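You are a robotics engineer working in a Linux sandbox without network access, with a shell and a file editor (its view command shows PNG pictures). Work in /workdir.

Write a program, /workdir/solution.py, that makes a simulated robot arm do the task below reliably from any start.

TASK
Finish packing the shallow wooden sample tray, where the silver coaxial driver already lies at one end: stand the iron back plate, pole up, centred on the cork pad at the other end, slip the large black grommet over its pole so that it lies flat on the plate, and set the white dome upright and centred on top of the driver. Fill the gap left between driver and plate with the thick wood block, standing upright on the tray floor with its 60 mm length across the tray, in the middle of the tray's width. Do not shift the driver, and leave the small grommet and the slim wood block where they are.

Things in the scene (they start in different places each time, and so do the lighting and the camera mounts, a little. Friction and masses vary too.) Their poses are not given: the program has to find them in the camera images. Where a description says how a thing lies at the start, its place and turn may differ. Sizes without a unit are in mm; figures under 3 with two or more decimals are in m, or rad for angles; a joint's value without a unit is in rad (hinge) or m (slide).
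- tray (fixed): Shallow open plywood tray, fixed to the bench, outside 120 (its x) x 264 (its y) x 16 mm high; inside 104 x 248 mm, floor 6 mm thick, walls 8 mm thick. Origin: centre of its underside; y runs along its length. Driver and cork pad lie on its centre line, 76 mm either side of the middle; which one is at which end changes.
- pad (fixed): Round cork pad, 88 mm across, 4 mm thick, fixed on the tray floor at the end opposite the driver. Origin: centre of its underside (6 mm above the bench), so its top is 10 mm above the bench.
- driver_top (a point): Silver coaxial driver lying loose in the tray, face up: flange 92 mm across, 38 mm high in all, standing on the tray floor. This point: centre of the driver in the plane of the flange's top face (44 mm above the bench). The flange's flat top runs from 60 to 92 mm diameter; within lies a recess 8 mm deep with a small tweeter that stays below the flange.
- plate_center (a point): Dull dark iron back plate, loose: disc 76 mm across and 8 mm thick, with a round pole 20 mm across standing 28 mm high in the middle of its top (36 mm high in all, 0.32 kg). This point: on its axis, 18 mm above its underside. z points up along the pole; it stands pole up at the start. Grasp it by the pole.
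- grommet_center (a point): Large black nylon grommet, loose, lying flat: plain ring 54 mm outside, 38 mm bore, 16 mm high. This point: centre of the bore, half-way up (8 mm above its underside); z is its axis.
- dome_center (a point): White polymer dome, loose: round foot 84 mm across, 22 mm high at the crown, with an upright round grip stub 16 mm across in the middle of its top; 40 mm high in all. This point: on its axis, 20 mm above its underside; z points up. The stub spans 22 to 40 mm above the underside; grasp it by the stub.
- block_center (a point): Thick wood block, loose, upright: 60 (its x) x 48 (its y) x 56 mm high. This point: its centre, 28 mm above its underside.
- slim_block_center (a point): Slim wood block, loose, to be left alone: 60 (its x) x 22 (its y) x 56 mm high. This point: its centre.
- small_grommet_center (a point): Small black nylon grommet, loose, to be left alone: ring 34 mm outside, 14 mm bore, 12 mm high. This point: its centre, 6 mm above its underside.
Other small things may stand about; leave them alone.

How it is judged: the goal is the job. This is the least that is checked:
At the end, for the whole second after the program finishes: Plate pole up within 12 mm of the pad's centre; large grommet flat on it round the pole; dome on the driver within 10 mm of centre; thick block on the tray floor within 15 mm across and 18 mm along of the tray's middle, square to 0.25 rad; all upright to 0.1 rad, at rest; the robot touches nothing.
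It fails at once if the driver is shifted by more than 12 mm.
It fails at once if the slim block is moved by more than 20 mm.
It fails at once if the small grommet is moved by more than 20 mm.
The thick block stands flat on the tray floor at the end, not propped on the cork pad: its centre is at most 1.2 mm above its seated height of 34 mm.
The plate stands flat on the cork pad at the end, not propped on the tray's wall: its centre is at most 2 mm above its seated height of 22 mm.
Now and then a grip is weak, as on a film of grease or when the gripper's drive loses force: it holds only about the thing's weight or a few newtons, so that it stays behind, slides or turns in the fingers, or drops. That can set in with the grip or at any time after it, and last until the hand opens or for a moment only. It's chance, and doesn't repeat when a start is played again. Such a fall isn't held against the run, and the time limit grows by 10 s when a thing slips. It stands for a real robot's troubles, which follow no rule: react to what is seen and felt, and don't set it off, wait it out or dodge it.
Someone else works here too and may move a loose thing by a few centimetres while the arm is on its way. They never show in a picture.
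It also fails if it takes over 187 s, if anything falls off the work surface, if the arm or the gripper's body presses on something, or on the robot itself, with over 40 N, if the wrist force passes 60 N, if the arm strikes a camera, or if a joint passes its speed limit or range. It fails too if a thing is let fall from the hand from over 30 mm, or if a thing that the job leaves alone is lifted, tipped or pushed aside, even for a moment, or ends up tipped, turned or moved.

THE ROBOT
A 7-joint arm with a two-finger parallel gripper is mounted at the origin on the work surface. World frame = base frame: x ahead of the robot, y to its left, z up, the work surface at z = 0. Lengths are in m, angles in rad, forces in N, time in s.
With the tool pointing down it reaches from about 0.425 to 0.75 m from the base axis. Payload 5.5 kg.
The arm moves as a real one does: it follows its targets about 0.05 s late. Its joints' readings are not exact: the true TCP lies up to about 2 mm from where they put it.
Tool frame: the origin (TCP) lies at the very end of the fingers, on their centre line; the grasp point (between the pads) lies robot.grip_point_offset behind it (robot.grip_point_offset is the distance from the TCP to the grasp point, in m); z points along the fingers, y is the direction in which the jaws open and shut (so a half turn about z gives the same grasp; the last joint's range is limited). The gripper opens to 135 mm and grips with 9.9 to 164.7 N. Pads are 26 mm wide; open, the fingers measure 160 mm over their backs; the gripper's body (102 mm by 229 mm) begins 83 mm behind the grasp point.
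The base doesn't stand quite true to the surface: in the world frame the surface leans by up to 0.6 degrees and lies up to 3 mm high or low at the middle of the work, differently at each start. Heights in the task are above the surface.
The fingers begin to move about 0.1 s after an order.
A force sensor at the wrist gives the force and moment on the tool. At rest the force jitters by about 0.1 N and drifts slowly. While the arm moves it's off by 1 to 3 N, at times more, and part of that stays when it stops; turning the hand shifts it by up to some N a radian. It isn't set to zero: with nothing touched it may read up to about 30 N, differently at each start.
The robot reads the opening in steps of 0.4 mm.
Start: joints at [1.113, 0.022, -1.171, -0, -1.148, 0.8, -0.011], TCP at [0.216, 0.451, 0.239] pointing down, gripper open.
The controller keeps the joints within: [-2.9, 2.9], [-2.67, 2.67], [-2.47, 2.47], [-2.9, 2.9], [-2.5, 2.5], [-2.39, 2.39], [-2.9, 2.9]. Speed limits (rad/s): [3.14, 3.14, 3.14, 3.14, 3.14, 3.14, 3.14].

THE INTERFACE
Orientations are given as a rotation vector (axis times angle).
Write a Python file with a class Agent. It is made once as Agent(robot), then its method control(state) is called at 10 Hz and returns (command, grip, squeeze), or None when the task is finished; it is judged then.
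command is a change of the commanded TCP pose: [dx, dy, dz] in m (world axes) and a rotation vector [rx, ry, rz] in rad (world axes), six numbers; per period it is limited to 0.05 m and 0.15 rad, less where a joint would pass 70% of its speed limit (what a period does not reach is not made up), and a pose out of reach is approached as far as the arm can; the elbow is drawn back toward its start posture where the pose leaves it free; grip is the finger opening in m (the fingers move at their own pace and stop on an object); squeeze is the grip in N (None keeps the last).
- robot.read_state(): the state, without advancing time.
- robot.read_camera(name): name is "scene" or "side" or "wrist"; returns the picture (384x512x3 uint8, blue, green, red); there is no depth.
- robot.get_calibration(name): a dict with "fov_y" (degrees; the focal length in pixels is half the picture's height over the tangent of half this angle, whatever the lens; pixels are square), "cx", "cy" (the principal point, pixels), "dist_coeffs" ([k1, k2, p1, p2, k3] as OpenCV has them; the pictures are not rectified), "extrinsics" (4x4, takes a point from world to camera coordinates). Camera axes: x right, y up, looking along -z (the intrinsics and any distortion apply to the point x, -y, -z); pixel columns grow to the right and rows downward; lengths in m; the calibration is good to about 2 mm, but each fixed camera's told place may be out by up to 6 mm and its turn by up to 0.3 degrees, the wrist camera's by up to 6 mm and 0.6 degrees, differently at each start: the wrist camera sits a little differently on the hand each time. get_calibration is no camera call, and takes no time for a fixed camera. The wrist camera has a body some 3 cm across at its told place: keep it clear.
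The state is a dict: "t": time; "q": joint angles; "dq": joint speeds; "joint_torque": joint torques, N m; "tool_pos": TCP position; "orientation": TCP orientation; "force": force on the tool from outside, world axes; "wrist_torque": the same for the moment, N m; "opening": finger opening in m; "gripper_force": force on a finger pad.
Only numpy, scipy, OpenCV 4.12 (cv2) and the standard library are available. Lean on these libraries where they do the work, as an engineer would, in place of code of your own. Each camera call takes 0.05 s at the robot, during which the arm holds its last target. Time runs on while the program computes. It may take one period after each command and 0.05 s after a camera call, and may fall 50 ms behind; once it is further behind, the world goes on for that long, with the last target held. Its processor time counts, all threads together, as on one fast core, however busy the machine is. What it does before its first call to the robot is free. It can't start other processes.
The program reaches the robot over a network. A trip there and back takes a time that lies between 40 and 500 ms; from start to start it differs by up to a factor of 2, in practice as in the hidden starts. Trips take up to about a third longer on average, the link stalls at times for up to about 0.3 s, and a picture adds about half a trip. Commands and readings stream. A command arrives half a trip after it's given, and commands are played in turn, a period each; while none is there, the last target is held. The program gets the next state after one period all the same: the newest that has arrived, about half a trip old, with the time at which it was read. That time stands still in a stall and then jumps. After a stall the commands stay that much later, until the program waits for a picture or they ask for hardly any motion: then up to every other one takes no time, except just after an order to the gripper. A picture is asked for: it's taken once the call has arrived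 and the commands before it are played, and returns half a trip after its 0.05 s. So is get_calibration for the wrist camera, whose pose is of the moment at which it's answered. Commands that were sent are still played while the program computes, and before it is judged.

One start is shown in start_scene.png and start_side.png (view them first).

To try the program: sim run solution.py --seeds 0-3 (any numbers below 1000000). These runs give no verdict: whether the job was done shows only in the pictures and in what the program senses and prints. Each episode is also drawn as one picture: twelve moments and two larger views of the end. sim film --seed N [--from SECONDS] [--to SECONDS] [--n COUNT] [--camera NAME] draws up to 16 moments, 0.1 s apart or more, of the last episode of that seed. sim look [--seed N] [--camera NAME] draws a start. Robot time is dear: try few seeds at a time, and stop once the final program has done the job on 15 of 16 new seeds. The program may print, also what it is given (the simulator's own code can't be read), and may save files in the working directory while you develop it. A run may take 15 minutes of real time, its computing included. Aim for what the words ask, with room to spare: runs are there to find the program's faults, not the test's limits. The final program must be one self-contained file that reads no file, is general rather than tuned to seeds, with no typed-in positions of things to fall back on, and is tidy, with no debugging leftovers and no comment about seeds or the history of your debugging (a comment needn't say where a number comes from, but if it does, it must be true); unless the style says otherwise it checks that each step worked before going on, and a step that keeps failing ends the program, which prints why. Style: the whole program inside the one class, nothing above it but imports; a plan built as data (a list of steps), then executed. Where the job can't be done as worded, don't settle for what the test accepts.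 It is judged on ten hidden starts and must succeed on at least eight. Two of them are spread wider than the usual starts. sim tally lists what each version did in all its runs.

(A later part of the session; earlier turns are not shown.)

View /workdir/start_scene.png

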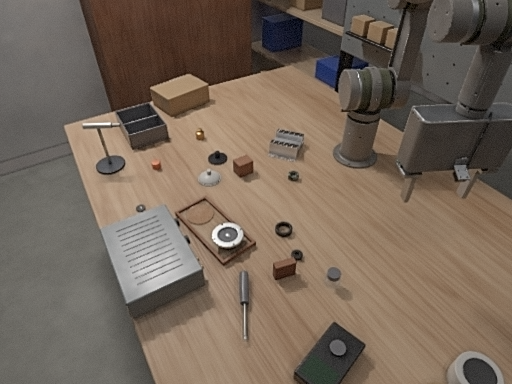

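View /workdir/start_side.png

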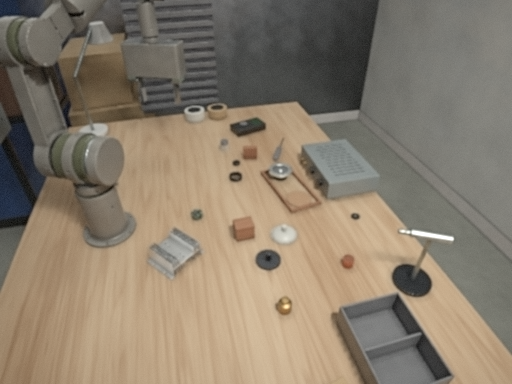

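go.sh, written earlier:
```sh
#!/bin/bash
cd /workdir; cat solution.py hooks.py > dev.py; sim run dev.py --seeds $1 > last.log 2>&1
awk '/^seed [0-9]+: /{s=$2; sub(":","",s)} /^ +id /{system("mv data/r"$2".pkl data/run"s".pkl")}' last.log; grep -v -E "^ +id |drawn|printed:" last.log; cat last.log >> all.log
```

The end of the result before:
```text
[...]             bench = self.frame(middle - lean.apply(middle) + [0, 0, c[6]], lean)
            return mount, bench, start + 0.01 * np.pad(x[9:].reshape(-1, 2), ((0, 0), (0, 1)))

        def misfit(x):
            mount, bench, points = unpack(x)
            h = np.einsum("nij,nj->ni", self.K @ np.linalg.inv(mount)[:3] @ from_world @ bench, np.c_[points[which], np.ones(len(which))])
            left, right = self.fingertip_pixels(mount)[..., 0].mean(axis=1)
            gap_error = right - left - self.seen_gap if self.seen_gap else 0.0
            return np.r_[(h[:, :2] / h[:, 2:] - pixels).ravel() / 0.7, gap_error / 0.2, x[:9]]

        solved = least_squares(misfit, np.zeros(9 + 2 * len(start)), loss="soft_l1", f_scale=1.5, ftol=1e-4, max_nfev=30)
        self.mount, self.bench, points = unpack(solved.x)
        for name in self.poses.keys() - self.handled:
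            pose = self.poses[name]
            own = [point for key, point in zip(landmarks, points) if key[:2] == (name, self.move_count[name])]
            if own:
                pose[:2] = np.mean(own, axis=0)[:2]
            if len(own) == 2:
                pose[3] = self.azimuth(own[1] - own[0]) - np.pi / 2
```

```bash
cd /workdir && sed -n 1,330p solution.py
```

```bash
cd /workdir && sed -n 331,620p solution.py
```

```bash
cd /workdir && sed -n 621,900p solution.py; cat go.sh hooks.py
```

```text
from collections import Counter
from itertools import cycle
from types import SimpleNamespace

import cv2
import numpy as np
from scipy.optimize import least_squares
from scipy.spatial.transform import Rotation


class Agent:
    """Packs the sample tray: back plate, large grommet, thick block and dome.

    Things are found by fitting their outlines to wrist camera pictures. The same
    sightings calibrate the camera mount and the lean of the bench. A pose is
    (x, y, z, yaw, pitch, roll) of a thing's underside in the bench frame. Steps are
    generators that yield one command per control period.
    """

    class StepFailed(Exception):
        """A step did not work; `part` is the part to start again with, if not the step's own."""

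        def __init__(self, why, part=None):
            super().__init__(why)
            self.part = part

    PERIOD = 0.1
    MAX_FAILURES = 5
    WIDE_OPEN = 0.135
    SQUEEZE = 14.0  # light enough that a part pressed on its seat slides rather than overloads the wrist
    FINGER_THICKNESS, FINGER_WIDTH = 0.0125, 0.026
    TIP_SETBACK = 0.0014  # the fingertips' visible inner edges lie this far outside the opening
    BODY_HALF_SIZE = np.array([0.051, 0.115])
    HAND_TO_TOOL = np.diag([-1.0, 1.0, -1.0, 1.0])  # the hand frame has z up the fingers, like the things it grips
    REACH, SURVEYED_RADIUS = (0.40, 0.77), 0.81
    MAX_WRIST_TURN = 2.5
    LOOK_HEIGHT = 0.14
    LOOSE_THINGS_HEIGHT = 0.06
    TRAY_FLOOR, PAD_TOP, TRAY_RIM, PAD_OFFSET = 0.006, 0.010, 0.016, 0.076
    GREY, RED, LIGHT = range(3)

    # The parts in packing order, each with the distance from its place that is accepted.
    PARTS = {"plate": 0.005, "grommet": 0.008, "block": 0.005, "dome": 0.005}

    # Jaw turn from the part's y axis, width held, fingertip height above the part's underside,
    # play on each side of the open fingers, and a penalty (in metres of room) on the second choices.
    GRIPS = {
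        "plate": [(0.0, 0.020, 0.015, 0.011, 0.0), (0.0, 0.020, 0.029, 0.011, 0.009)],
        "grommet": [(0.0, 0.054, 0.007, 0.008, 0.0), (0.0, 0.054, 0.007, 0.004, 0.003)],
        "block": [(np.pi / 2, 0.060, 0.031, 0.008, 0.0), (np.pi / 2, 0.060, 0.031, 0.004, 0.003), (0.0, 0.048, 0.045, 0.005, 0.009)],
        "dome": [(0.0, 0.016, 0.027, 0.011, 0.0)],
    }

    def __init__(self, robot):
        self.models = self.build_models()
        self.robot = robot
        self.state = robot.read_state()
        self.set_up_camera(robot.get_calibration("wrist"))
        self.command, self.opening = self.tool_frame(self.state), self.WIDE_OPEN
        self.poses, self.last_fit, self.survey_views = {}, {}, []
        self.sightings, self.move_count, self.seen_gap = [], Counter(), None
        self.handled, self.dropped, self.packed = set(), set(), set()
        self.grasp = self.held = None
        self.sweeps = cycle([(0.49, 0.8, 5), (0.57, 1.0, 6)])
        self.runner = self.execute(self.build_plan())

    def control(self, state):
        self.state = state
        return next(self.runner, None)

    # ------------------------------------------------------------------ plan

    def build_plan(self):
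        plan = [(self.survey, "tray"), (self.study_tray, "tray")]
        for part in self.PARTS:
            plan += [(action, part) for action in (self.locate, self.approach, self.grip, self.carry, self.set_down, self.verify)]
        return plan + [(self.inspect, "job")]

    def execute(self, plan):
        failures, index = Counter(), 0
        while index < len(plan):
            action, part = plan[index]
            try:
                if part not in self.packed:
                    yield from action(part)
                index += 1
            except self.StepFailed as failure:
                part = failure.part or part
                failures[part] += 1
                print(f"{self.state['t']:.1f} s: {action.__name__} ({part}) failed: {failure}")
                yield from self.back_off()
                if failures[part] > self.MAX_FAILURES:
                    print(f"Giving up: {part} failed {failures[part]} times, last because {failure}.")
                    return
                self.packed.discard(part)
                index = [p for _, p in plan].index(part)
        offsets = ", ".join(f"{part} {self.distance(self.poses[part], self.goal(part)) * 1000:.1f}" for part in self.PARTS)
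        print(f"Tray packed after {self.state['t']:.1f} s. Seen offsets from their places, mm: {offsets}.")

    # ------------------------------------------------------------------ steps

    def survey(self, _):
        """Sweep the bench and find the tray, the driver and the parts."""
        self.survey_views += yield from self.sweep()
        views = self.survey_views
        for name in ("driver", *self.PARTS):
            level = self.TRAY_FLOOR if name == "driver" else 0.0
            found = self.best(fit for view in views for fit in self.find([view], name, level))
            if not found:
                raise self.StepFailed(f"the {name} is not in sight")
            self.note(name, found)
        driver = self.poses["driver"]
        trays = np.array([[*driver[:2] + self.PAD_OFFSET * self.heading(yaw + np.pi / 2)[:2], 0, yaw, 0, 0]
                          for yaw in np.arange(0, 2 * np.pi, 0.03)])
        found = self.best(self.fit([view], "tray", pose) for view in views for pose in self.best_poses(view, "tray", trays, 1))
        if not found:
            raise self.StepFailed("no tray is seen round the driver")
        self.note("tray", found)
        self.sightings = []
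        for view in views:
            self.track(view, list(self.poses))
        self.calibrate()

    def study_tray(self, _):
        """See the tray from both ends, which reveals how the camera is mounted."""
        tray = self.poses["tray"]
        for turn in (-1.4, 1.4):
            yield from self.move([*tray[:2], 0.2, self.azimuth(tray) + turn, 0, 0])
            view = yield from self.look()
            if not {"tray", "driver"} & self.track(view, list(self.poses)):
                raise self.StepFailed("the tray is not where the survey put it")
            self.survey_views.append(view)
            self.calibrate()
        self.seen_gap = np.median([self.measure_finger_gap(view) for view in self.survey_views])
        self.calibrate()

    def locate(self, part):
        """Look at the part from above, searching for it if it has gone, and choose a grasp."""
        swept = False
        for _ in range(4):
            expected = self.poses[part]
            self.choose_grasp(part)
            view = yield from self.look_down_on(expected, self.grasp.yaw)
            if part in self.handled and self.packing_fault(view, part) is None:
                self.mark_packed(part)
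                return
            found, before = self.best(self.find([view], part, 0.0, expected)), self.last_fit[part].pose
            if part in self.handled and not (found and np.linalg.norm(found.pose[:3] - before[:3]) < 0.005):
                found = yield from self.find_fallen(view, part, expected, found.pose if found else expected)
            if not found and not swept:
                swept, views = True, (yield from self.sweep())
                found, expected = self.best(fit for view in views for level in (0.0, 0.02) for fit in self.find([view], part, level)), None
            if not found:
                raise self.StepFailed(f"the {part} is nowhere seen the right way up")
            self.note(part, found)
            if expected is not None and self.distance(found.pose, expected) < 0.06:
                break
        else:
            raise self.StepFailed(f"the {part} does not stay where it is seen")
        if part not in self.handled:
            self.track(view, ["tray", "driver", part])
            self.calibrate()
        self.choose_grasp(part)
        if self.grasp.room < 0.002:
            raise self.StepFailed(f"there is no room for the fingers round the {part}")

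    def approach(self, part):
        """Stop just above the part for a last look, then bring the open fingers down round it."""
        grasp, pose = self.grasp, self.poses[part]
        self.opening = grasp.width + 2 * grasp.play
        yield from self.move([*pose[:2], self.LOOK_HEIGHT, grasp.yaw, 0, 0])
        yield from self.wait_for_fingers()
        yield from self.move(self.hand_on(pose, self.models[part].height + 0.012, grasp.yaw), speed=0.15)
        view = yield from self.look()
        fit = self.fit([view], self.last_fit[part].name, pose, min_seen=0.3, lenient=True)
        if not fit.good or self.distance(fit.pose, pose) > 0.006:
            raise self.StepFailed(f"the {part} has moved")
        self.note(part, fit)
        yield from self.move(self.hand_on(fit.pose, grasp.height, grasp.yaw), speed=0.05, guard=10.0)

    def grip(self, part):
        """Close the fingers, note how the part sits between them, and lift it."""
        grasp = self.grasp
        self.handled.add(part)
        for _ in range(3):
            self.opening = max(grasp.width - 0.015, 0.0)
            yield from self.wait_for_fingers()
            view = yield from self.look()
            if abs(self.state["opening"] - grasp.width) > 0.004:
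                raise self.StepFailed(f"the fingers closed to {self.state['opening'] * 1000:.0f} mm")
            if self.state["gripper_force"] > 0.7 * self.SQUEEZE:
                break
            print(f"{self.state['t']:.1f} s: weak grip on the {part} ({self.state['gripper_force']:.1f} N), gripping again")
            self.opening = grasp.width + 2 * grasp.play
            yield from self.wait_for_fingers()
        else:
            raise self.StepFailed("the grip stays weak")
        fit = self.fit([view], self.last_fit[part].name, self.poses[part], min_seen=0.15, lenient=True)
        hand = self.hand_pose(view.tool)
        if not fit.good or self.distance(fit.pose, self.poses[part]) > 0.006:
            raise self.StepFailed(f"the {part} sits off centre between the fingers")
        self.held = SimpleNamespace(part=part, source=hand, in_hand=np.linalg.inv(self.pose_frame(hand)) @ self.pose_frame(fit.pose))
        yield from self.rise(self.carry_height())

    def carry(self, part):
        """Bring the part over its place and see that it still sits in the hand as it was gripped."""
        hand = self.hand_at_goal(part)
        yield from self.move([*hand[:2], self.carry_height(), *hand[3:]], speed=0.25)
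        view = yield from self.look()
        expected = self.held_pose(view.tool)
        fits = [self.fit([view], name, expected, min_seen=0.15, lenient=True) for name in self.looks(part)]
        if not any(fit.good and self.distance(fit.pose, expected) < 0.0025 for fit in fits):
            raise self.StepFailed(f"the {part} has slipped in the fingers")

    def set_down(self, part):
        yield from self.lower(self.hand_at_goal(part), speed=0.04)
        yield from self.release()

    def verify(self, part):
        view = yield from self.look_down_on(self.poses[part], self.hand_pose(self.command)[3], beyond=0.045)
        self.require_packed(view, ["plate", part] if part == "grommet" else [part])
        self.mark_packed(part)

    def inspect(self, _):
        """Last look at the whole tray."""
        tray = self.poses["tray"]
        yaw = self.nearest_yaw(tray[3], tray, self.hand_pose(self.command)[3])
        view = yield from self.look_down_on(tray, yaw, beyond=0.06, height=0.17)
        self.require_packed(view, self.PARTS)

    def back_off(self):
        """After a failure: put back what is still held, free the fingers and rise."""
        try:
            if self.held:
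                source = self.held.source
                yield from self.rise(self.carry_height())
                yield from self.move([*source[:2], self.carry_height(), *source[3:]], speed=0.25)
                yield from self.lower(source, speed=0.01)
        except self.StepFailed as failure:
            print(f"{self.state['t']:.1f} s: while putting it back: {failure}")
        yield from self.release()

    # ------------------------------------------------------------------ goals and grasps

    def goal(self, part):
        tray, driver = self.poses["tray"], self.poses["driver"]
        along = self.heading(tray[3] + np.pi / 2)
        if part == "plate":
            position = tray[:3] + self.PAD_OFFSET * along + [0, 0, self.PAD_TOP]
        elif part == "grommet":
            position = self.poses["plate"][:3] + [0, 0, 0.008]
        elif part == "dome":
            position = driver[:3] + [0, 0, self.models["driver"].height]
        else:
            flange_edge, pad_edge = (driver[:3] - tray[:3]) @ along + 0.046, self.PAD_OFFSET - 0.044
            position = tray[:3] + (flange_edge + pad_edge) / 2 * along + [0, 0, self.TRAY_FLOOR]
        return np.r_[position, tray[3], 0, 0]

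    def mark_packed(self, part):
        self.packed.add(part)
        self.dropped.discard(part)

    def require_packed(self, view, parts):
        for part in parts:
            fault = self.packing_fault(view, part)
            if fault:
                raise self.StepFailed(fault, part)

    def packing_fault(self, view, part):
        """What the view shows to be wrong with a part that should be in its place, or None."""
        driver = self.fit([view], "driver", self.poses["driver"], min_seen=0.7)
        if driver.good and part == "dome":
            return "the driver is bare"
        if driver.good and self.distance(driver.pose, self.poses["driver"]) > 0.003:
            self.note("driver", driver)
        goal = self.goal(part)
        nudges = [np.zeros(3), *(0.008 * self.heading(angle) for angle in np.arange(6) * np.pi / 3)]
        fit = self.best(self.fit([view], self.looks(part)[-1], goal + np.r_[nudge, 0, 0, 0]) for nudge in nudges)
        if fit is None:
            return f"the {part} is not seen in its place"
        if self.toppled([view], part, fit):
            return f"the {part} lies on its side"
        self.note(part, fit)
        if self.distance(fit.pose, goal) > self.PARTS[part]:
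            return f"the {part} is {self.distance(fit.pose, goal) * 1000:.0f} mm from its place"
        if abs(fit.pose[3] - goal[3]) > 0.08:
            return f"the {part} is not square to the tray"
        return None

    def toppled(self, views, part, fit):
        """Whether a dropped block, which is nearly a cube, looks more like one lying on a side or an end."""
        if part != "block" or part not in self.dropped:
            return False
        rival = self.best(self.fit(views, name, fit.pose + [0, 0, 0, turn, 0, 0])
                          for name in ("block on its side", "block on its end") for turn in (0, np.pi / 2))
        return rival is not None and rival.merit > fit.merit + 0.04

    def choose_grasp(self, part):
        """Pick the grip and hand yaw that leave the fingers room, keep the body over surveyed ground and need little turning."""
        pose, now = self.poses[part], self.hand_pose(self.command)
        ahead, axis = self.azimuth(pose), self.pose_frame(pose)[:3, 2]
        unturned = ahead + now[3] - self.azimuth(now)
        options = []
        for turn, width, height, play, penalty in self.GRIPS[part]:
            if self.models[part].symmetry:
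                yaws = [self.nearest_yaw(pose[3] + turn, pose, unturned)]
            else:
                yaws = ahead + np.linspace(-1.6, 1.6, 17)
            for yaw, room in zip(yaws, self.finger_room(part, width / 2 + play, height, yaws)):
                overhang = np.hypot(*pose[:2]) + np.abs(self.heading(yaw - ahead)[:2]) @ self.BODY_HALF_SIZE - self.SURVEYED_RADIUS
                side_tilt = abs(axis @ self.heading(yaw + np.pi / 2))
                cost = (penalty - min(room, 0.012) + 0.4 * max(overhang, 0) + 0.02 * side_tilt
                        + 0.0004 * abs(yaw - unturned) + 0.0008 * abs(yaw - ahead))
                options.append(SimpleNamespace(cost=cost, room=room, yaw=yaw, turn=turn, width=width, height=height, play=play))
        self.grasp = min(options, key=lambda option: (option.room < 0.002, option.cost))

    def finger_room(self, part, half_opening, height, yaws):
        """For each hand yaw, the gap between the open fingers and anything else that stands near the part."""
        pose, view = self.poses[part], self.last_fit[part].view
        cell, size = 0.002, 120
        origin = pose[:2] - cell * size / 2

        def cells(points):
            return np.round((points[..., :2] - origin) / cell).astype(np.int32)

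        P, _ = self.camera(view)
        channels = np.nan_to_num(cv2.blur(view.channels, (3, 3)))
        things = ((channels[..., self.GREY] > 0.45) | (np.abs(channels[..., self.RED]) > 0.45)).astype(np.uint8)
        cv2.fillConvexPoly(things, cv2.convexHull(self.project(P, self.corners(part, 0.005)).astype(np.int32)), 0)
        things = cv2.morphologyEx(things, cv2.MORPH_OPEN, np.ones((5, 5), np.uint8))
```

```text
        cells_to_pixels = P @ np.array([[cell, 0, origin[0]], [0, cell, origin[1]], [0, 0, 0], [0, 0, 1]])
        taken = cv2.warpPerspective(things, cells_to_pixels, (size, size), flags=cv2.INTER_NEAREST | cv2.WARP_INVERSE_MAP)

        # In and round the tray, what is known of heights replaces the picture.
        tips = pose[2] + height - 0.002
        cv2.fillConvexPoly(taken, cv2.convexHull(cells(self.corners("tray", 0.008))), 0)
        if tips < self.TRAY_RIM:
            cv2.polylines(taken, [cv2.convexHull(cells(self.corners("tray", -0.004)))], True, 1, 4)
        for name in self.poses.keys() - {part, "tray"}:
            if self.poses[name][2] + self.models[name].top.max() > tips:
                cv2.fillConvexPoly(taken, cv2.convexHull(cells(self.corners(name, 0.0))), 1)

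        gaps = cv2.distanceTransform(1 - taken, cv2.DIST_L2, 5) * cell
        fingers = np.array([[x, side * (half_opening + y), 0] for side in (-1, 1) for y in np.linspace(0, self.FINGER_THICKNESS, 3)
                            for x in np.linspace(-0.5, 0.5, 5) * self.FINGER_WIDTH])
        spots = np.array([cells(self.apply(self.pose_frame(self.hand_on(pose, height, yaw)), fingers)) for yaw in yaws])
        return gaps[spots[..., 1], spots[..., 0]].min(axis=1)

    def corners(self, name, margin):
        """Points whose hull holds the thing's body, grown sideways by a margin."""
        model = self.models[name]
        xy = model.xy + margin * model.normal[:, :2]
        points = np.vstack([np.c_[xy, np.full(len(xy), z)] for z in (0, model.top.max())])
        return self.apply(self.pose_frame(self.poses[name]), points)

    def hand_on(self, pose, height, yaw):
        """Hand pose on a thing's axis, `height` above its underside."""
        T = self.pose_frame(pose) @ self.frame([0, 0, height], Rotation.from_euler("z", yaw - pose[3]))
        return self.frame_pose(T, yaw)

    def hand_at_goal(self, part):
        """Hand pose that puts the held part in its place."""
        goal, now = self.goal(part), self.hand_pose(self.command)
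        yaw = self.azimuth(goal)
        if self.models[part].symmetry:
            yaw = self.nearest_yaw(goal[3] + self.grasp.turn, goal, yaw + now[3] - self.azimuth(now))
        # The jaws centre the part between them; only its offsets along the pads remain.
        forward, _, down = self.held.in_hand[:3, 3]
        return np.r_[goal[:3] - forward * self.heading(yaw) - [0, 0, down], yaw, 0, 0]

    def held_pose(self, tool):
        return self.frame_pose(self.pose_frame(self.hand_pose(tool)) @ self.held.in_hand, 0.0)

    def carry_height(self):
        tops = [pose[2] + self.models[name].height for name, pose in self.poses.items() if name != self.held.part]
        return max(self.LOOSE_THINGS_HEIGHT, self.poses[self.held.part][2], *tops) + 0.015 + self.grasp.height

    def nearest_yaw(self, yaw, place, wanted):
        """Of `yaw` and its half turns, the one that the wrist can reach at `place` and is closest to `wanted`."""
        ahead = self.azimuth(place)
        choices = ahead + self.wrap(yaw - ahead, np.pi) + np.pi * np.array([-1, 0, 1])
        return min(choices[np.abs(choices - ahead) < self.MAX_WRIST_TURN], key=lambda choice: abs(choice - wanted))

    # ------------------------------------------------------------------ motion

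    def tick(self, hand=None):
        """Spend one period heading for a hand pose (None: hold still), watching that a held part stays held."""
        target = self.command if hand is None else self.bench @ self.pose_frame(hand) @ self.HAND_TO_TOOL
        turn = Rotation.from_matrix(target[:3, :3] @ self.command[:3, :3].T).as_rotvec()
        change = np.r_[target[:3, 3] - self.command[:3, 3], turn]
        self.command = target
        yield change, self.opening, self.SQUEEZE
        self.check_hold()

    def check_hold(self):
        if self.held and self.state["opening"] < self.grasp.width - 0.004:
            part, self.held = self.held.part, None
            self.dropped.add(part)
            self.poses[part][:2] = self.hand_pose(self.tool_frame(self.state))[:2]
            raise self.StepFailed(f"the {part} has left the fingers")

    def pause(self, periods):
        for _ in range(periods):
            yield from self.tick()

    def move(self, hand, speed=0.45, guard=None):
        """Move smoothly, round the base; with a guard, fail when the hand meets that many newtons from below."""
        ends = np.array([[np.hypot(*p[:2]), self.azimuth(p), *p[2:]] for p in (self.hand_pose(self.command), hand)])
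        ends[1, 0] = np.clip(ends[1, 0], *self.REACH)
        change = ends[1] - ends[0]
        length = np.linalg.norm(change[:3] * [1, ends[:, 0].mean(), 1])
        turn = np.linalg.norm(change[3:] * [1, 2, 2])
        seconds = max(1.5 * length / speed, 1.5 * turn / 1.4, np.sqrt(6 * length))
        free_force = self.state["force"][2]
        for u in np.linspace(0, 1, int(seconds / self.PERIOD) + 2)[1:]:
            radius, azimuth, *rest = ends[0] + change * u * u * (3 - 2 * u)
            yield from self.tick(np.r_[radius * self.heading(azimuth)[:2], rest])
            if guard and self.state["force"][2] - free_force > guard:
                raise self.StepFailed("the hand met something on its way down")

    def rise(self, height):
        hand = self.hand_pose(self.command)
        if hand[2] < height - 0.001:
            yield from self.move([*hand[:2], height, *hand[3:]], speed=0.2)

    def creep(self, distance, free_force):
        """Sink slowly; returns whether something was felt underneath."""
        hand = self.hand_pose(self.command)
        for _ in np.arange(0, distance, 0.0003):
            if self.state["force"][2] - free_force > 5.0:
                return True
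            hand[2] -= 0.0003
            yield from self.tick(hand)
        return False

    def settle(self):
        """Wait until the readings show the arm at rest; if it fell short of the command, go on from where it is."""
        resting_since = None
        while True:
            still = np.abs(self.state["dq"]).max() < 0.02
            error = np.linalg.inv(self.command) @ self.tool_frame(self.state)
            if still and np.linalg.norm(error[:3, 3]) < 0.002 and Rotation.from_matrix(error[:3, :3]).magnitude() < 0.01:
                return
            resting_since = (resting_since or self.state["t"]) if still else None
            if still and self.state["t"] - resting_since > 1.5:
                self.command = self.tool_frame(self.state)
                return
            yield from self.tick()

    def wait_for_fingers(self):
        """Wait until the fingers have reached their opening or stopped on something."""
        start = last = self.state
        while abs(self.state["opening"] - self.opening) > 0.001:
            yield from self.tick()
            if abs(self.state["opening"] - last["opening"]) > 0.0005:
                last = self.state
            if self.state["t"] - last["t"] > (1.8 if last is start else 0.25):
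                return

    def lower(self, hand, speed):
        """Bring the held part down until it is felt to touch, or should by then.

        The readings come late, so the fingertips creep past the height at which they would strike the part
        if it had just dropped onto its seat.
        """
        up = np.array([0, 0, 1, 0, 0, 0])
        overlap = self.models[self.held.part].height - self.grasp.height
        yield from self.move(hand + (overlap + 0.0015) * up, speed=0.1, guard=10.0)
        yield from self.settle()
        free_force = self.state["force"][2]
        if (yield from self.creep(0.0035, free_force)):
            raise self.StepFailed("the hand met something on its way down")
        yield from self.move(hand + min(0.005, overlap - 0.002) * up, speed=speed, guard=10.0)
        yield from self.creep(0.008, free_force)

    def release(self):
        """Take the load off what is held, open the fingers just clear of it and rise."""
        if self.held:
            hand = self.hand_pose(self.command)
            hand[2] = max(hand[2], min(self.hand_pose(self.tool_frame(self.state))[2], hand[2] + 0.004)) + 0.0003
            self.poses[self.held.part], self.held = self.held_pose(self.command), None
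            yield from self.tick(hand)
            yield from self.pause(1)
        if self.grasp:
            self.opening = max(self.opening, self.grasp.width + 2 * self.grasp.play)
            yield from self.wait_for_fingers()
        yield from self.rise(self.LOOK_HEIGHT)

    def look(self):
        """A view taken with the arm at rest."""
        for _ in range(3):
            yield from self.pause(2)
            picture = self.robot.read_camera("wrist")
            state = self.state = self.robot.read_state()
            self.check_hold()
            yield from self.settle()
            if np.abs(state["dq"]).max() < 0.05 and np.linalg.norm(state["tool_pos"] - self.state["tool_pos"]) < 0.002:
                break
        return self.make_view(picture, state)

    def look_down_on(self, pose, yaw, beyond=0.0, height=LOOK_HEIGHT):
        """Look with the open fingers over the pose, or `beyond` it, which puts the camera more nearly above it."""
        self.opening = self.WIDE_OPEN
        yield from self.move([*(pose[:3] + beyond * self.heading(yaw))[:2], height, yaw, 0, 0])
        yield from self.wait_for_fingers()
        return (yield from self.look())

    def sweep(self):
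        """Views over the whole work area; every other sweep goes further out and wider."""
        radius, half_angle, count = next(self.sweeps)
        views, side = [], np.copysign(1, self.azimuth(self.hand_pose(self.command)))
        for azimuth in side * np.linspace(half_angle, -half_angle, count):
            yield from self.move([*radius * self.heading(azimuth)[:2], 0.35, azimuth, 0, 0])
            views.append((yield from self.look()))
        return views

    def find_fallen(self, view, part, near, hint):
        """A part that has been handled may lie on anything: find its height and tilt with a second view from one side."""
        yaw = self.hand_pose(self.command)[3]
        sides = [near[:3] + side * 0.11 * self.heading(yaw + np.pi / 2) for side in (-1, 1)]
        aside = min(sides, key=lambda spot: abs(np.hypot(*spot[:2]) - np.mean(self.REACH)) + self.distance(spot, hint))
        second = yield from self.look_down_on(aside, yaw, beyond=0.03)
        found = [fit for name in self.looks(part) for level in np.arange(0.003, 0.065, 0.014)
                 for fit in self.find([view, second], name, level, near)]
        best = self.best(fit for fit in found if fit.pose[2] > -0.006 and np.hypot(*fit.pose[4:]) < 0.5)
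        if best and self.toppled([view, second], part, best):
            raise self.StepFailed(f"the {part} has toppled, and this program cannot stand it up again")
        if best and np.hypot(*best.pose[4:]) < 0.12:
            # Nearly level and nearly as low as the bench or the tray floor: it lies flat on that.
            across, along, _ = np.abs(self.apply(np.linalg.inv(self.pose_frame(self.poses["tray"])), best.pose[:3]))
            floor = self.TRAY_FLOOR if across < 0.06 and along < 0.132 else 0.0
            if best.pose[2] < 0.008:
                best.pose[[2, 4, 5]] = floor, 0, 0
                best = self.best([self.fit([second], best.name, best.pose)])
        return best

    # ------------------------------------------------------------------ geometry

    @staticmethod
    def frame(position, rotation):
        T = np.eye(4)
        T[:3, :3], T[:3, 3] = rotation.as_matrix(), position
        return T

    @staticmethod
    def apply(T, points):
        return points @ T[:3, :3].T + T[:3, 3]

    @staticmethod
    def project(P, points):
        h = points @ P[:, :3].T + P[:, 3]
        return h[..., :2] / h[..., 2:]

    @staticmethod
    def azimuth(position):
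        return np.arctan2(position[1], position[0])

    @staticmethod
    def heading(yaw):
        return np.array([np.cos(yaw), np.sin(yaw), 0.0])

    @staticmethod
    def wrap(angle, period):
        return (angle + period / 2) % period - period / 2

    @staticmethod
    def distance(a, b):
        return np.linalg.norm(a[:2] - b[:2])

    def pose_frame(self, pose):
        return self.frame(pose[:3], Rotation.from_euler("ZYX", pose[3:]))

    def frame_pose(self, T, near_yaw):
        yaw, pitch, roll = Rotation.from_matrix(T[:3, :3]).as_euler("ZYX")
        return np.r_[T[:3, 3], near_yaw + self.wrap(yaw - near_yaw, 2 * np.pi), pitch, roll]

    def tool_frame(self, state):
        return self.frame(state["tool_pos"], Rotation.from_rotvec(state["orientation"]))

    def hand_pose(self, tool):
        """Pose of the hand in the bench frame; at a yaw equal to its azimuth the camera is on the base's side."""
        T = np.linalg.inv(self.bench) @ tool @ self.HAND_TO_TOOL
        return self.frame_pose(T, self.azimuth(T[:3, 3]))

    # ------------------------------------------------------------------ vision

    def build_models(self):
        """Outlines of the things, from their sizes in mm.

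        A contour is (outline, foot height, top height, channel that falls across it outwards). Where its wall
        faces the camera the edge is expected at the foot. The core is a ring (radius, height) on the top surface.
        """

        def circle(radius, count=40, y=0.0):
            angles = np.arange(count) * 2 * np.pi / count
            normals = np.c_[np.cos(angles), np.sin(angles)]
            return normals * radius + [0, y], normals

        def rectangle(x, y, step):
            sides = [(np.multiply(normal, depth / 2) + np.abs(normal[::-1]) * s, normal)
                     for normal, depth, length in (((1, 0), x, y), ((-1, 0), x, y), ((0, 1), y, x), ((0, -1), y, x))
                     for s in np.linspace(-1, 1, int(length / step)) * (length / 2 - 4)]
            return np.array(sides, float).transpose(1, 0, 2)

        def hole(outline):
            return outline[0], -outline[1]

        def model(height, contours, core, min_score, grey=(0.35, 9), light=(-9, 9), faintest=0.1, symmetry=None, marks=(0,)):
            rows = np.vstack([np.c_[xy, normals, np.tile(rest, (len(xy), 1))] for (xy, normals), *rest in contours])
            return SimpleNamespace(
                height=height / 1000, xy=rows[:, :2] / 1000, normal=np.c_[rows[:, 2:4], np.zeros(len(rows))],
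                foot=rows[:, 4] / 1000, top=rows[:, 5] / 1000, channel=rows[:, 6].astype(int),
                core=np.c_[circle(core[0], 8)[0], np.full(8, core[1])] / 1000, min_score=min_score, grey=grey, light=light,
                faintest=faintest, symmetry=symmetry, marks=np.array([[0, y, rows[0, 5]] for y in marks]) / 1000)

        def box(x, y, height):
            return model(height, [(rectangle(x, y, 4), 0, height, R)], (16, height), 0.65, grey=(-9, 0.35), symmetry=np.pi)

        G, R, L = self.GREY, self.RED, self.LIGHT
        return {
```

```text
            "plate": model(36, [(circle(38), 8, 8, G)], (31, 8), 0.6, light=(-9, 0)),
            "grommet": model(16, [(circle(27), 16, 16, G), (hole(circle(19, 32)), 16, 16, G)], (23, 16), 0.6, light=(-9, 0)),
            "packed grommet": model(16, [(hole(circle(19)), 16, 16, L)], (23, 16), 0.55, light=(-9, 1), faintest=0.3),
            "dome": model(40, [(circle(42), 0, 3, G)], (28, 12), 0.6, light=(-0.6, 9)),
            "packed dome": model(40, [(hole(circle(39.5)), 3, 3, L), (circle(8, 24), 40, 40, L)], (28, 12), 0.45,
                                 light=(-0.4, 9), faintest=0.04),
            "driver": model(38, [(circle(46), 38, 38, G), (hole(circle(30, 32)), 38, 38, L)], (38, 38), 0.7),
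            "block": box(60, 48, 56),
            "block on its side": box(60, 56, 48),
            "block on its end": box(48, 56, 60),
            "tray": model(16, [(rectangle(120, 264, 12), 16, 16, R), (hole(rectangle(104, 248, 12)), 16, 16, R),
                               (circle(44, 24, 76), 10, 10, R)], (0, 0), 0.45, grey=(-9, 9), symmetry=2 * np.pi, marks=(-80, 80)),
        }

    def looks(self, part):
        """Models of a part: on the bench and, if that differs, against a support of its own colour."""
        return [name for name in (part, f"packed {part}") if name in self.models]

    def set_up_camera(self, calibration):
        focal = 192 / np.tan(np.radians(calibration["fov_y"]) / 2)
        self.K = np.array([[focal, 0, calibration["cx"]], [0, focal, calibration["cy"]], [0, 0, 1]])
        self.rectify = cv2.initUndistortRectifyMap(self.K, np.asarray(calibration["dist_coeffs"], float), None, self.K,
                                                   (512, 384), cv2.CV_32FC1)
        camera = np.linalg.inv(calibration["extrinsics"]) @ np.diag([1, -1, -1, 1])
        self.mount = self.told_mount = np.linalg.inv(self.tool_frame(self.state)) @ camera
        self.bench = np.eye(4)

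    def make_view(self, picture, state):
        """Three channels that read 0 on the bench: greyness, redness (both blind to shadows) and lightness."""
        picture = cv2.remap(picture, *self.rectify, cv2.INTER_LINEAR, borderMode=cv2.BORDER_REPLICATE)
        blue, green, red = cv2.split(cv2.GaussianBlur(picture.astype(np.float32), (0, 0), 0.8) + 4)
        warm, yellow, colour = np.log(red / green), np.log(green / blue), (red - blue) / np.sqrt(green)
        warm0, yellow0, colour0, green0 = (np.median(c[:230:3, ::3]) for c in (warm, yellow, colour, green))
        channels = np.dstack([1 - colour / colour0, (warm - yellow * warm0 / yellow0) / 0.1, np.log(green / green0) / 0.4])
        hidden = np.zeros(green.shape, np.uint8)
        hidden[320:] = 1  # the gripper's body
        P = self.K @ np.linalg.inv(self.mount)[:3]
        for side in (-1, 1):
            across = side * (state["opening"] / 2 + np.array([-0.002, self.FINGER_THICKNESS + 0.003]))
            finger = np.array(np.meshgrid([-0.015, 0.015], across, [0.002, -0.095])).reshape(3, -1).T
            cv2.fillConvexPoly(hidden, cv2.convexHull(self.project(P, finger).astype(np.int32)), 1)
        channels[hidden > 0] = np.nan
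        return SimpleNamespace(channels=channels.astype(np.float32), red=red, tool=self.tool_frame(state))

    def camera(self, view):
        """Projection matrix and position of the camera in the bench frame."""
        T = np.linalg.inv(self.bench) @ view.tool @ self.mount
        return self.K @ np.linalg.inv(T)[:3], T[:3, 3]

    @staticmethod
    def sample(view, pixels):
        """Channels at any array of pixel positions; NaN where the bench is not in view."""
        flat = pixels.reshape(-1, 2).astype(np.float32)
        grid = np.resize(flat, (len(flat) // 1024 + 1, 1024, 2))
        values = cv2.remap(view.channels, grid, None, cv2.INTER_LINEAR, borderValue=(np.nan,) * 3)
        return values.reshape(-1, 3)[:len(flat)].reshape(*pixels.shape[:-1], 3)

    def edge_strength(self, model, inside, outside):
        """Fall of each contour point's own channel, helped by any change of lightness."""
        fall = inside - outside
        gain = np.choose(model.channel, [0.2, 0.35, 0.0])
        return fall[..., np.arange(len(model.xy)), model.channel] + gain * np.abs(fall[..., self.LIGHT])

    def find(self, views, name, level, near=None):
        """Good fits of a thing standing at about that level, anywhere in the first view or near a pose."""
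        model = self.models[name]
        P, eye = self.camera(views[0])
        centre, radius = (eye, 0.45) if near is None else (near, 0.12)
        axis = np.arange(-radius, radius, 0.004)
        spots = np.array(np.meshgrid(centre[0] + axis, centre[1] + axis, [level])).reshape(3, -1).T
        for point in model.core[::2]:
            grey, red, light = self.sample(views[0], self.project(P, spots + point)).T
            spots = spots[((red if model.symmetry else grey) + 0.2 * np.abs(light) > 0.3) & (grey < model.grey[1] + 0.2)]
        yaws = np.arange(0, model.symmetry, np.pi / 12) if model.symmetry else [0.0]
        poses = np.array([[*spot, yaw, 0, 0] for yaw in yaws for spot in spots])
        reaches = (8, 4, 3) if len(views) == 1 else (12, 8, 5, 3)
        fits = [self.fit(views, name, pose, reaches) for pose in self.best_poses(views[0], name, poses, 4 // len(views))]
        return [fit for fit in fits if fit.good]

    def best_poses(self, view, name, poses, count):
        """The few distinct poses whose outline has the most contrast."""
        if not len(poses):
            return []
        model = self.models[name]
        P, eye = self.camera(view)
        turn = Rotation.from_euler("z", poses[:, 3]).as_matrix().transpose(0, 2, 1)
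        normals = model.normal @ turn
        points = np.c_[model.xy, model.top] @ turn + poses[:, None, :3]
        points[..., 2] -= (((eye - points) * normals).sum(-1) > 0) * (model.top - model.foot)
        inside, outside = (self.sample(view, self.project(P, points + step * normals)) for step in (-0.004, 0.004))
        contrast = np.nan_to_num(np.clip(self.edge_strength(model, inside, outside), -0.2, 0.6), nan=0.1).mean(axis=1)
        best = []
        while len(best) < count and contrast.max() > 0.15:
            best.append(poses[contrast.argmax()])
            contrast[np.linalg.norm(poses[:, :2] - best[-1][:2], axis=1) < 0.025] = 0
        return best

    def outline(self, model, pose, P, eye):
        """The outline seen from `eye`: its points on the thing, their pixels and outward directions."""
        T = self.pose_frame(pose)
        facing = ((self.apply(np.linalg.inv(T), eye)[:2] - model.xy) * model.normal[:, :2]).sum(axis=1) > 0
        points = np.c_[model.xy, np.where(facing, model.foot, model.top)]
        pixels = self.project(P, self.apply(T, points))
        along = self.project(P, self.apply(T, points + 0.001 * np.cross([0, 0, 1], model.normal))) - pixels
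        return points, pixels, np.c_[-along[:, 1], along[:, 0]] / np.linalg.norm(along, axis=1)[:, None]

    @staticmethod
    def peak(offsets, strength):
        """Centre of the highest peak in each column of strengths."""
        near = np.abs(offsets[:, None] - offsets[strength.argmax(axis=0)]) < 2
        weights = np.maximum(strength - 0.75 * strength.max(axis=0), 0) * near
        return offsets @ weights / (weights.sum(axis=0) + 1e-9)

    def edges(self, view, model, pose, reach):
        """Search across each outline point, `reach` pixels either way, for the strongest edge."""
        P, eye = self.camera(view)
        points, pixels, outward = self.outline(model, pose, P, eye)
        offsets = np.arange(-reach - 1.5, reach + 1.6, 0.5)
        profile = self.sample(view, pixels + offsets[:, None, None] * outward)
        strength = self.edge_strength(model, profile[:-6], profile[6:])
        seen = np.isfinite(strength).all(axis=0)
        strength = np.nan_to_num(strength)
        found = pixels + self.peak(offsets[3:-3], strength)[:, None] * outward
        used = seen & (strength.max(axis=0) > model.faintest)
        return SimpleNamespace(P=P, points=points[used], pixels=found[used], outward=outward[used], seen=seen)

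    def fit(self, views, name, pose, reaches=(8, 4, 3), min_seen=0.45, lenient=False):
        """Pull a thing's outline, which blur may swell or shrink, onto the edges near it.

        One view gives the thing's place and turn; two give its height and tilt as well.
        Lenient fits are for close views of a thing already identified.
        """
        model, stereo = self.models[name], len(views) > 1
        spread = np.array([0.02, 0.02, 0.02 * stereo, 0.3 * bool(model.symmetry), 0.1 * stereo, 0.1 * stereo])
        free = np.diag(spread)[spread > 0]
        x = np.zeros(len(free) + 1)
        for reach in reaches:
            matches = [self.edges(view, model, pose + x[:-1] @ free, reach) for view in views]
            if min(len(match.points) for match in matches) < 8:
                return SimpleNamespace(good=False)

            def misfit(x):
                T = self.pose_frame(pose + x[:-1] @ free)
                gaps = [((m.pixels - self.project(m.P @ T, m.points)) * m.outward).sum(axis=1) for m in matches]
                return np.r_[np.concatenate(gaps) - x[-1], 0.5 * x[:-1], x[-1]]

            solved = least_squares(misfit, x, loss="cauchy", f_scale=reach / 4, max_nfev=8, xtol=1e-3, ftol=1e-3)
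            x = solved.x
        pose, swell, seen = pose + x[:-1] @ free, x[-1], np.array([match.seen for match in matches])
        score = np.exp(-0.5 * (solved.fun[:-len(x)] / 1.2) ** 2).sum() / seen.sum()
        core = self.sample(views[0], self.project(matches[0].P @ self.pose_frame(pose), model.core))
        grey, _, light = np.nanmedian(core, axis=0) if np.isfinite(core).any() else np.full(3, np.nan)
        shaped = score > model.min_score - 0.15 * lenient and abs(swell) < 2.4 + 1.5 * lenient
        good = shaped and seen.mean() > min_seen and model.grey[0] < grey < model.grey[1]
        # A highlight can make a dark thing look light, so lightness only ranks the fits.
        merit = score * np.sqrt(seen.mean()) - 0.05 * abs(swell) - 0.2 * (not model.light[0] < light < model.light[1])
        return SimpleNamespace(good=good, merit=merit, name=name, pose=pose, view=views[0])

    @staticmethod
    def best(fits):
        """The best of the good fits, or None."""
        return max((fit for fit in fits if fit.good), key=lambda fit: fit.merit, default=None)

    def note(self, name, fit):
        """Take a fit as the thing's pose; a thing that has moved becomes a new landmark."""
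        if name in self.poses and self.distance(fit.pose, self.poses[name]) > 0.004:
            self.move_count[name] += 1
        self.poses[name], self.last_fit[name] = fit.pose.copy(), fit

    def track(self, view, names):
        """Record, for the calibration, where the view shows these things; returns those it shows well."""
        shown = set()
        for name in names:
            fit = self.fit([view], name, self.poses[name], reaches=(12, 6, 4, 3), min_seen=0.7)
            if fit.good:
                marks = self.apply(self.pose_frame(fit.pose), self.models[name].marks)
                for index, (mark, pixel) in enumerate(zip(marks, self.project(self.camera(view)[0], marks))):
                    self.sightings.append(((name, self.move_count[name], index), mark, view.tool, pixel))
                shown.add(name)
        return shown

    def fingertip_pixels(self, mount):
        """Where the inner edges of the wide-open fingertips should appear, left and right in the picture."""
        half_gap = self.WIDE_OPEN / 2 + self.TIP_SETBACK
        tips = np.array([[[x, side * half_gap, 0] for x in np.linspace(-0.008, 0.006, 8)] for side in (-1, 1)])
        return self.project(self.K @ np.linalg.inv(mount)[:3], tips)

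    def measure_finger_gap(self, view):
        """Pixels between the wide-open fingertips, which tells how far they are from the camera."""
        offsets, columns = np.arange(-12, 12, 0.25), []
        for side, pixels in zip((-1, 1), self.fingertip_pixels(self.mount)):
            across = (pixels + offsets[:, None, None] * [side, 0]).astype(np.float32)
            profile = cv2.remap(view.red, across, None, cv2.INTER_LINEAR).mean(axis=1)
            columns.append(pixels[:, 0].mean() + side * self.peak(offsets[4:-4], profile[:-8, None] - profile[8:, None])[0])
        return columns[1] - columns[0]

    def calibrate(self):
        """Bundle adjustment of the camera mount, the bench plane and the landmarks over all sightings."""
        keys, marks, tools, pixels = zip(*self.sightings)
        landmarks = dict(zip(keys, marks))
        which = [list(landmarks).index(key) for key in keys]
        start, from_world = np.array(list(landmarks.values())), np.linalg.inv(tools)
        doubt = np.array([0.0035] * 3 + [0.006] * 3 + [0.003, 0.006, 0.008])
        middle = self.poses["tray"][:3]

        def unpack(x):
            c = x[:9] * doubt
            lean = Rotation.from_rotvec([c[7], c[8], 0])
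            mount = self.told_mount @ self.frame(c[:3], Rotation.from_rotvec(c[3:6]))
            bench = self.frame(middle - lean.apply(middle) + [0, 0, c[6]], lean)
            return mount, bench, start + 0.01 * np.pad(x[9:].reshape(-1, 2), ((0, 0), (0, 1)))

        def misfit(x):
            mount, bench, points = unpack(x)
            h = np.einsum("nij,nj->ni", self.K @ np.linalg.inv(mount)[:3] @ from_world @ bench, np.c_[points[which], np.ones(len(which))])
            left, right = self.fingertip_pixels(mount)[..., 0].mean(axis=1)
            gap_error = right - left - self.seen_gap if self.seen_gap else 0.0
            return np.r_[(h[:, :2] / h[:, 2:] - pixels).ravel() / 0.7, gap_error / 0.2, x[:9]]

        solved = least_squares(misfit, np.zeros(9 + 2 * len(start)), loss="soft_l1", f_scale=1.5, ftol=1e-4, max_nfev=30)
        self.mount, self.bench, points = unpack(solved.x)
        for name in self.poses.keys() - self.handled:
            pose = self.poses[name]
            own = [point for key, point in zip(landmarks, points) if key[:2] == (name, self.move_count[name])]
            if own:
                pose[:2] = np.mean(own, axis=0)[:2]
            if len(own) == 2:
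                pose[3] = self.azimuth(own[1] - own[0]) - np.pi / 2
#!/bin/bash
cd /workdir; sed 's/pose=pose, view=views\[0\])/pose=pose, view=views[0], score=score, seen=seen.mean(), swell=swell, light=light, grey=grey)/' solution.py | cat - hooks.py > dev.py; sim run dev.py --seeds $1 > last.log 2>&1
awk '/^seed [0-9]+: /{s=$2; sub(":","",s)} /^ +id /{system("mv data/r"$2".pkl data/run"s".pkl")}' last.log; grep -v -E "^ +id |drawn|printed:" last.log; cat last.log >> all.log

import pickle as _pk, time as _tm
_Base = Agent
class Agent(_Base):
    def __init__(s, robot):
        np.set_printoptions(precision=1, suppress=True, linewidth=170)
        s.D = dict(views=[], log=[], fits=[]); s.step = ''
        s.uid = int(abs(robot.get_calibration('scene')['extrinsics'][0][3]) * 1e6)
        super().__init__(robot); print('id', s.uid)
    def set_up_camera(s, c):
        s.D['cal'] = c; s.D['st0'] = s.state; super().set_up_camera(c)
    def build_plan(s):
        def wrap(a):
            def f(p):
                s.step = a.__name__ + ' ' + p
                if a.__name__ in ('locate', 'inspect'): print('%.1f' % s.state['t'], s.step)
                yield from a(p)
                if a.__name__ == 'study_tray':
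                    d = np.linalg.inv(s.told_mount) @ s.mount
                    print(' mount', d[:3, 3] * 1e3, Rotation.from_matrix(d[:3, :3]).as_rotvec() * 1e3, 'lean', Rotation.from_matrix(s.bench[:3, :3]).as_rotvec() * 1e3, 'n', len(s.sightings))
                if a.__name__ == 'grip': print('   grasp w %.0f room %.0f relyaw %.2f inhand' % (s.grasp.width * 1e3, s.grasp.room * 1e3, s.grasp.yaw - s.azimuth(s.poses[p])), s.held.in_hand[:3, 3] * 1e3, 'open %.1f F %.1f' % (s.state['opening'] * 1e3, s.state['gripper_force']))
                if a.__name__ in ('verify', 'inspect'):
                    for q in ([p] if p != 'job' else s.PARTS): print('   %s err' % q, (s.poses[q] - s.goal(q))[:3] * 1e3, '%.3f' % s.wrap((s.poses[q] - s.goal(q))[3], np.pi))
            f.__name__ = a.__name__
            return f
        return [(wrap(a), p) for a, p in super().build_plan()]
    def settle(s):
        s._pre = s.state
        yield from super().settle()
    def make_view(s, pic, st):
        dd = np.linalg.norm(s._pre['tool_pos'] - st['tool_pos']) * 1e3; dq = abs(s._pre['dq']).max()
        if dd > 0.5 or dq > 0.03: print('   unsettled', len(s.D['views']), s.step, '%.1f mm dq %.3f dt %.2f' % (dd, dq, st['t'] - s._pre['t']))
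        v = super().make_view(pic, st); v.i = len(s.D['views'])
        s.D['views'].append(dict(im=pic, st=st, step=s.step, mount=s.mount, bench=s.bench, poses={k: p.copy() for k, p in s.poses.items()}))
        return v
    def fit(s, v, name, pose, *a, **k):
        f = super().fit(v, name, pose, *a, **k)
        s.D['fits'].append(dict(i=v[0].i, nv=len(v), **({} if hasattr(f,'name') else dict(name=name)), start=np.array(pose), mount=s.mount, bench=s.bench, step=s.step, **{k: (x.copy() if k == 'pose' else x) for k, x in vars(f).items() if k != 'view'}))
        return f
    def lower(s, position, speed):
        n = len(s.D['log'])
        yield from super().lower(position, speed)
        s._low = (n, position)
    def release(s):
        low = getattr(s, '_low', None); s._low = None
        yield from super().release()
        if low:
            L = [l[0] for l in s.D['log'][low[0]:]]
            z = np.array([s.hand_pose(s.tool_frame(l))[2] - low[1][2] for l in L]); F = np.array([l['force'][2] for l in L])
            k = np.argmax(z < 0.0035); F = F - F[k]; hit = np.nonzero((F > 3) & (z < 0.005))[0]
            print('   touch z %s lowest %.1f Fmax %.1f' % ('%.1f' % (z[hit[0]] * 1e3) if len(hit) else None, z.min() * 1e3, F[z < 0.005].max() if (z < 0.005).any() else -1))
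    def control(s, st):
        s.D['log'].append((st, s.step, s.command[:3, 3].copy(), s.opening))
        try:
            r = super().control(st)
        except Exception:
            import traceback; print(traceback.format_exc()); r = None
        if r is None: _pk.dump(s.D, open('data/r%d.pkl' % s.uid, 'wb'))
        return r
```

```bash
cd /workdir && python3 - <<'E'
s=open('solution.py').read()
def r(a,b):
    global s
    assert s.count(a)==1,a
    s=s.replace(a,b)
r('''        "block": [(np.pi / 2, 0.060, 0.031, 0.008, 0.0), (np.pi / 2, 0.060, 0.031, 0.004, 0.003), (0.0, 0.048, 0.045, 0.005, 0.009)],
''','''        "block": [(np.pi / 2, 0.060, 0.031, 0.008, 0.0), (np.pi / 2, 0.060, 0.031, 0.004, 0.003),
                  (0.0, 0.048, 0.045, 0.005, 0.009)],
''')
r('''        self.sweeps = cycle([(0.49, 0.8, 5), (0.57, 1.0, 6)])
''','''        self.sweeps = cycle(self.SWEEPS)
''')
r('''    MAX_WRIST_TURN = 2.5
''','''    SWEEPS = [(0.49, 0.8, 5), (0.57, 1.0, 6)]  # radius, half angle and number of views
    MAX_WRIST_TURN = 2.5
''')
r('''        for part in self.PARTS:
            plan += [(action, part) for action in (self.locate, self.approach, self.grip, self.carry, self.set_down, self.verify)]
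''','''        pick_and_place = (self.locate, self.approach, self.grip, self.carry, self.set_down, self.verify)
        plan += [(action, part) for part in self.PARTS for action in pick_and_place]
''')
r('''            if not found and not swept:
                swept, views = True, (yield from self.sweep())
                found, expected = self.best(fit for view in views for level in (0.0, 0.02) for fit in self.find([view], part, level)), None
            if not found:
                raise self.StepFailed(f"the {part} is nowhere seen the right way up")
            self.note(part, found)
            if expected is not None and self.distance(found.pose, expected) < 0.06:
                break
''','''            seen_close_up = found and self.distance(found.pose, expected) < 0.06
            if not found and not swept:
                swept, views = True, (yield from self.sweep())
                found = self.best(fit for view in views for level in (0.0, 0.02) for fit in self.find([view], part, level))
            if not found:
                raise self.StepFailed(f"the {part} is nowhere seen the right way up")
            self.note(part, found)
            if seen_close_up:
                break
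''')
r('''        self.held = SimpleNamespace(part=part, source=hand, in_hand=np.linalg.inv(self.pose_frame(hand)) @ self.pose_frame(fit.pose))
''','''        in_hand = np.linalg.inv(self.pose_frame(hand)) @ self.pose_frame(fit.pose)
        self.held = SimpleNamespace(part=part, source=hand, in_hand=in_hand)
''')
r('''        """Pick the grip and hand yaw that leave the fingers room, keep the body over surveyed ground and need little turning."""''',
'''        """Pick the grip and yaw that leave the fingers room, keep the body over surveyed ground and turn little."""''')
r('''                overhang = np.hypot(*pose[:2]) + np.abs(self.heading(yaw - ahead)[:2]) @ self.BODY_HALF_SIZE - self.SURVEYED_RADIUS
''','''                body_radius = np.hypot(*pose[:2]) + np.abs(self.heading(yaw - ahead)[:2]) @ self.BODY_HALF_SIZE
                overhang = body_radius - self.SURVEYED_RADIUS
''')
r('''        fingers = np.array([[x, side * (half_opening + y), 0] for side in (-1, 1) for y in np.linspace(0, self.FINGER_THICKNESS, 3)
                            for x in np.linspace(-0.5, 0.5, 5) * self.FINGER_WIDTH])
''','''        fingers = np.array([[x, side * (half_opening + y), 0] for side in (-1, 1)
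                            for y in np.linspace(0, self.FINGER_THICKNESS, 3)
                            for x in np.linspace(-0.5, 0.5, 5) * self.FINGER_WIDTH])
''')
r('''            h = np.einsum("nij,nj->ni", self.K @ np.linalg.inv(mount)[:3] @ from_world @ bench, np.c_[points[which], np.ones(len(which))])
''','''            projections = self.K @ np.linalg.inv(mount)[:3] @ from_world @ bench
            h = np.einsum("nij,nj->ni", projections, np.c_[points[which], np.ones(len(which))])
''')
r('''The core is a ring (radius, height) on the top surface.
''','''The core is a ring (radius, height) on the top surface;
        `grey` and `light` bound its channels. A fit needs `min_score`, the share of its outline that lies on edges
        stronger than `faintest`. `marks` are the places along y that serve as landmarks for the calibration.
''')
r("(both blind to shadows)","(both nearly blind to shadows)")
open('solution.py','w').write(s)
E
awk 'length>126{print FILENAME": "FNR": "length}' solution.py; python3 -m pyflakes solution.py 2>&1|head; ./go.sh 13-15
```

```text
solution.py: 117: 127
solution.py: 319: 128
solution.py: 640: 130
seed 13: ran (99.67 s, 1.97 s of it while the program computed)
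  peaks (forces smoothed over 0.04 s; joint_speed as a share of its limit): {'wrist_N': 22.9, 'joint_speed': 0.57}; upsets: ['plate was moved 32 mm at 17.6 s']
     mount [-3.1  0.1  2.8] [-5.1 -6.3  5. ] lean [6.1 6.4 0. ] n 23
    16.3 locate plate
       grasp w 20 room 101 relyaw -0.00 inhand [  0.2  -0.8 -15.5] open 19.6 F 14.0
       touch z -0.9 lowest -1.1 Fmax 21.6
       plate err [-0.3 -0.4  0. ] 0.000
    37.2 locate grommet
    44.5 s: weak grip on the grommet (2.3 N), gripping again
       grasp w 54 room 33 relyaw 0.00 inhand [ 0.5 -0.6 -7.3] open 54.3 F 14.0
       touch z -0.9 lowest -1.3 Fmax 16.7
       grommet err [-0.4  0.2  0. ] 0.000
    58.0 locate block
       grasp w 60 room 43 relyaw 1.27 inhand [ -0.5   1.  -31.5] open 59.9 F 14.0
       touch z 0.7 lowest 0.4 Fmax 23.3
    77.5 s: verify (block) failed: the block is 7 mm from its place
    77.5 locate block
    78.8 locate dome
       grasp w 16 room 90 relyaw 0.00 inhand [ -0.7  -0.6 -27.3] open 15.5 F 14.0
       touch z 0.2 lowest -0.0 Fmax 17.8
       dome err [-1.1 -0.1  0. ] 0.000
    96.5 inspect job
       plate err [-0.6 -0.6  0. ] 0.000
       grommet err [-0.8 -1.1  0. ] 0.000
       block err [ 1.2 -0.6  0. ] -0.009
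       dome err [-0.5  1.   0. ] 0.000
    Tray packed after 98.0 s. Seen offsets from their places, mm: plate 0.8, grommet 1.3, block 1.4, dome 1.2.
seed 14: ran (91.62 s, 1.81 s of it while the program computed)
  peaks (forces smoothed over 0.04 s; joint_speed as a share of its limit): {'wrist_N': 17.06, 'joint_speed': 0.51}
     mount [-3.5 -2.   0.1] [-0.8  3.5  6.1] lean [ 0.5 -1.2  0. ] n 24
    15.8 locate plate
       grasp w 20 room 67 relyaw 0.00 inhand [ -0.5  -1.3 -15.4] open 19.6 F 14.0
       touch z 1.6 lowest 1.4 Fmax 19.3
       plate err [ 0.7 -0.8  0. ] 0.000
    34.7 locate grommet
       grasp w 54 room 52 relyaw 0.00 inhand [ 0.  -1.  -7.4] open 53.9 F 14.0
       touch z -0.6 lowest -0.8 Fmax 13.3
       grommet err [ 0.  -0.9  0. ] 0.000
    53.1 locate block
       grasp w 60 room 40 relyaw -1.52 inhand [  2.6  -1.1 -31.5] open 59.9 F 14.0
       touch z 0.4 lowest 0.2 Fmax 18.2
       block err [-1.1  0.7  0. ] 0.015
    70.9 locate dome
       grasp w 16 room 58 relyaw -0.00 inhand [ -0.1  -1.3 -27.3] open 15.5 F 14.0
       touch z 1.0 lowest 0.7 Fmax 14.8
       dome err [ 0.2 -0.7  0. ] 0.000
    88.6 inspect job
       plate err [ 1.2 -0.4  0. ] 0.000
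       grommet err [ 0.1 -1.   0. ] 0.000
       block err [0.6 1.8 0. ] -0.007
       dome err [-0.   0.1  0. ] 0.000
    Tray packed after 90.0 s. Seen offsets from their places, mm: plate 1.2, grommet 1.0, block 1.9, dome 0.1.
seed 15: ran (107.92 s, 1.71 s of it while the program computed)
  peaks (forces smoothed over 0.04 s; joint_speed as a share of its limit): {'wrist_N': 15.14, 'joint_speed': 0.47}
     mount [ 2.3 -1.   3.3] [3.5 5.6 5.5] lean [2.  0.6 0. ] n 22
    17.0 locate plate
    26.1 s: grip (plate) failed: the plate has left the fingers
    27.1 locate plate
       grasp w 20 room 92 relyaw 0.00 inhand [ -0.4  -1.3 -15.4] open 19.6 F 14.0
       touch z 1.3 lowest 1.0 Fmax 17.8
       plate err [ 1.2 -0.5  0. ] 0.000
    45.4 locate grommet
       grasp w 54 room 42 relyaw 0.00 inhand [-0.5 -1.4 -7.3] open 53.9 F 14.0
       touch z -0.2 lowest -0.5 Fmax 14.3
       grommet err [ 0.9 -1.1  0. ] 0.000
    63.8 locate block
       grasp w 60 room 56 relyaw 1.49 inhand [ -0.5   1.1 -31.4] open 59.9 F 14.0
       touch z -0.4 lowest -0.6 Fmax 16.0
       block err [ 1.2 -0.3  0. ] -0.007
    84.6 locate dome
       grasp w 16 room 65 relyaw 0.00 inhand [ -0.2  -0.9 -27.4] open 15.1 F 14.0
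       touch z 4.0 lowest 3.8 Fmax 13.9
       dome err [ 0.4 -0.4  0. ] 0.000
    104.7 inspect job
       plate err [3.2 0.1 0. ] 0.000
       grommet err [ 0.6 -1.   0. ] 0.000
       block err [ 1.8 -0.4  0. ] -0.008
       dome err [2.3 0.9 0. ] 0.000
    Tray packed after 106.3 s. Seen offsets from their places, mm: plate 3.2, grommet 1.2, block 1.8, dome 2.4.
3 run
```

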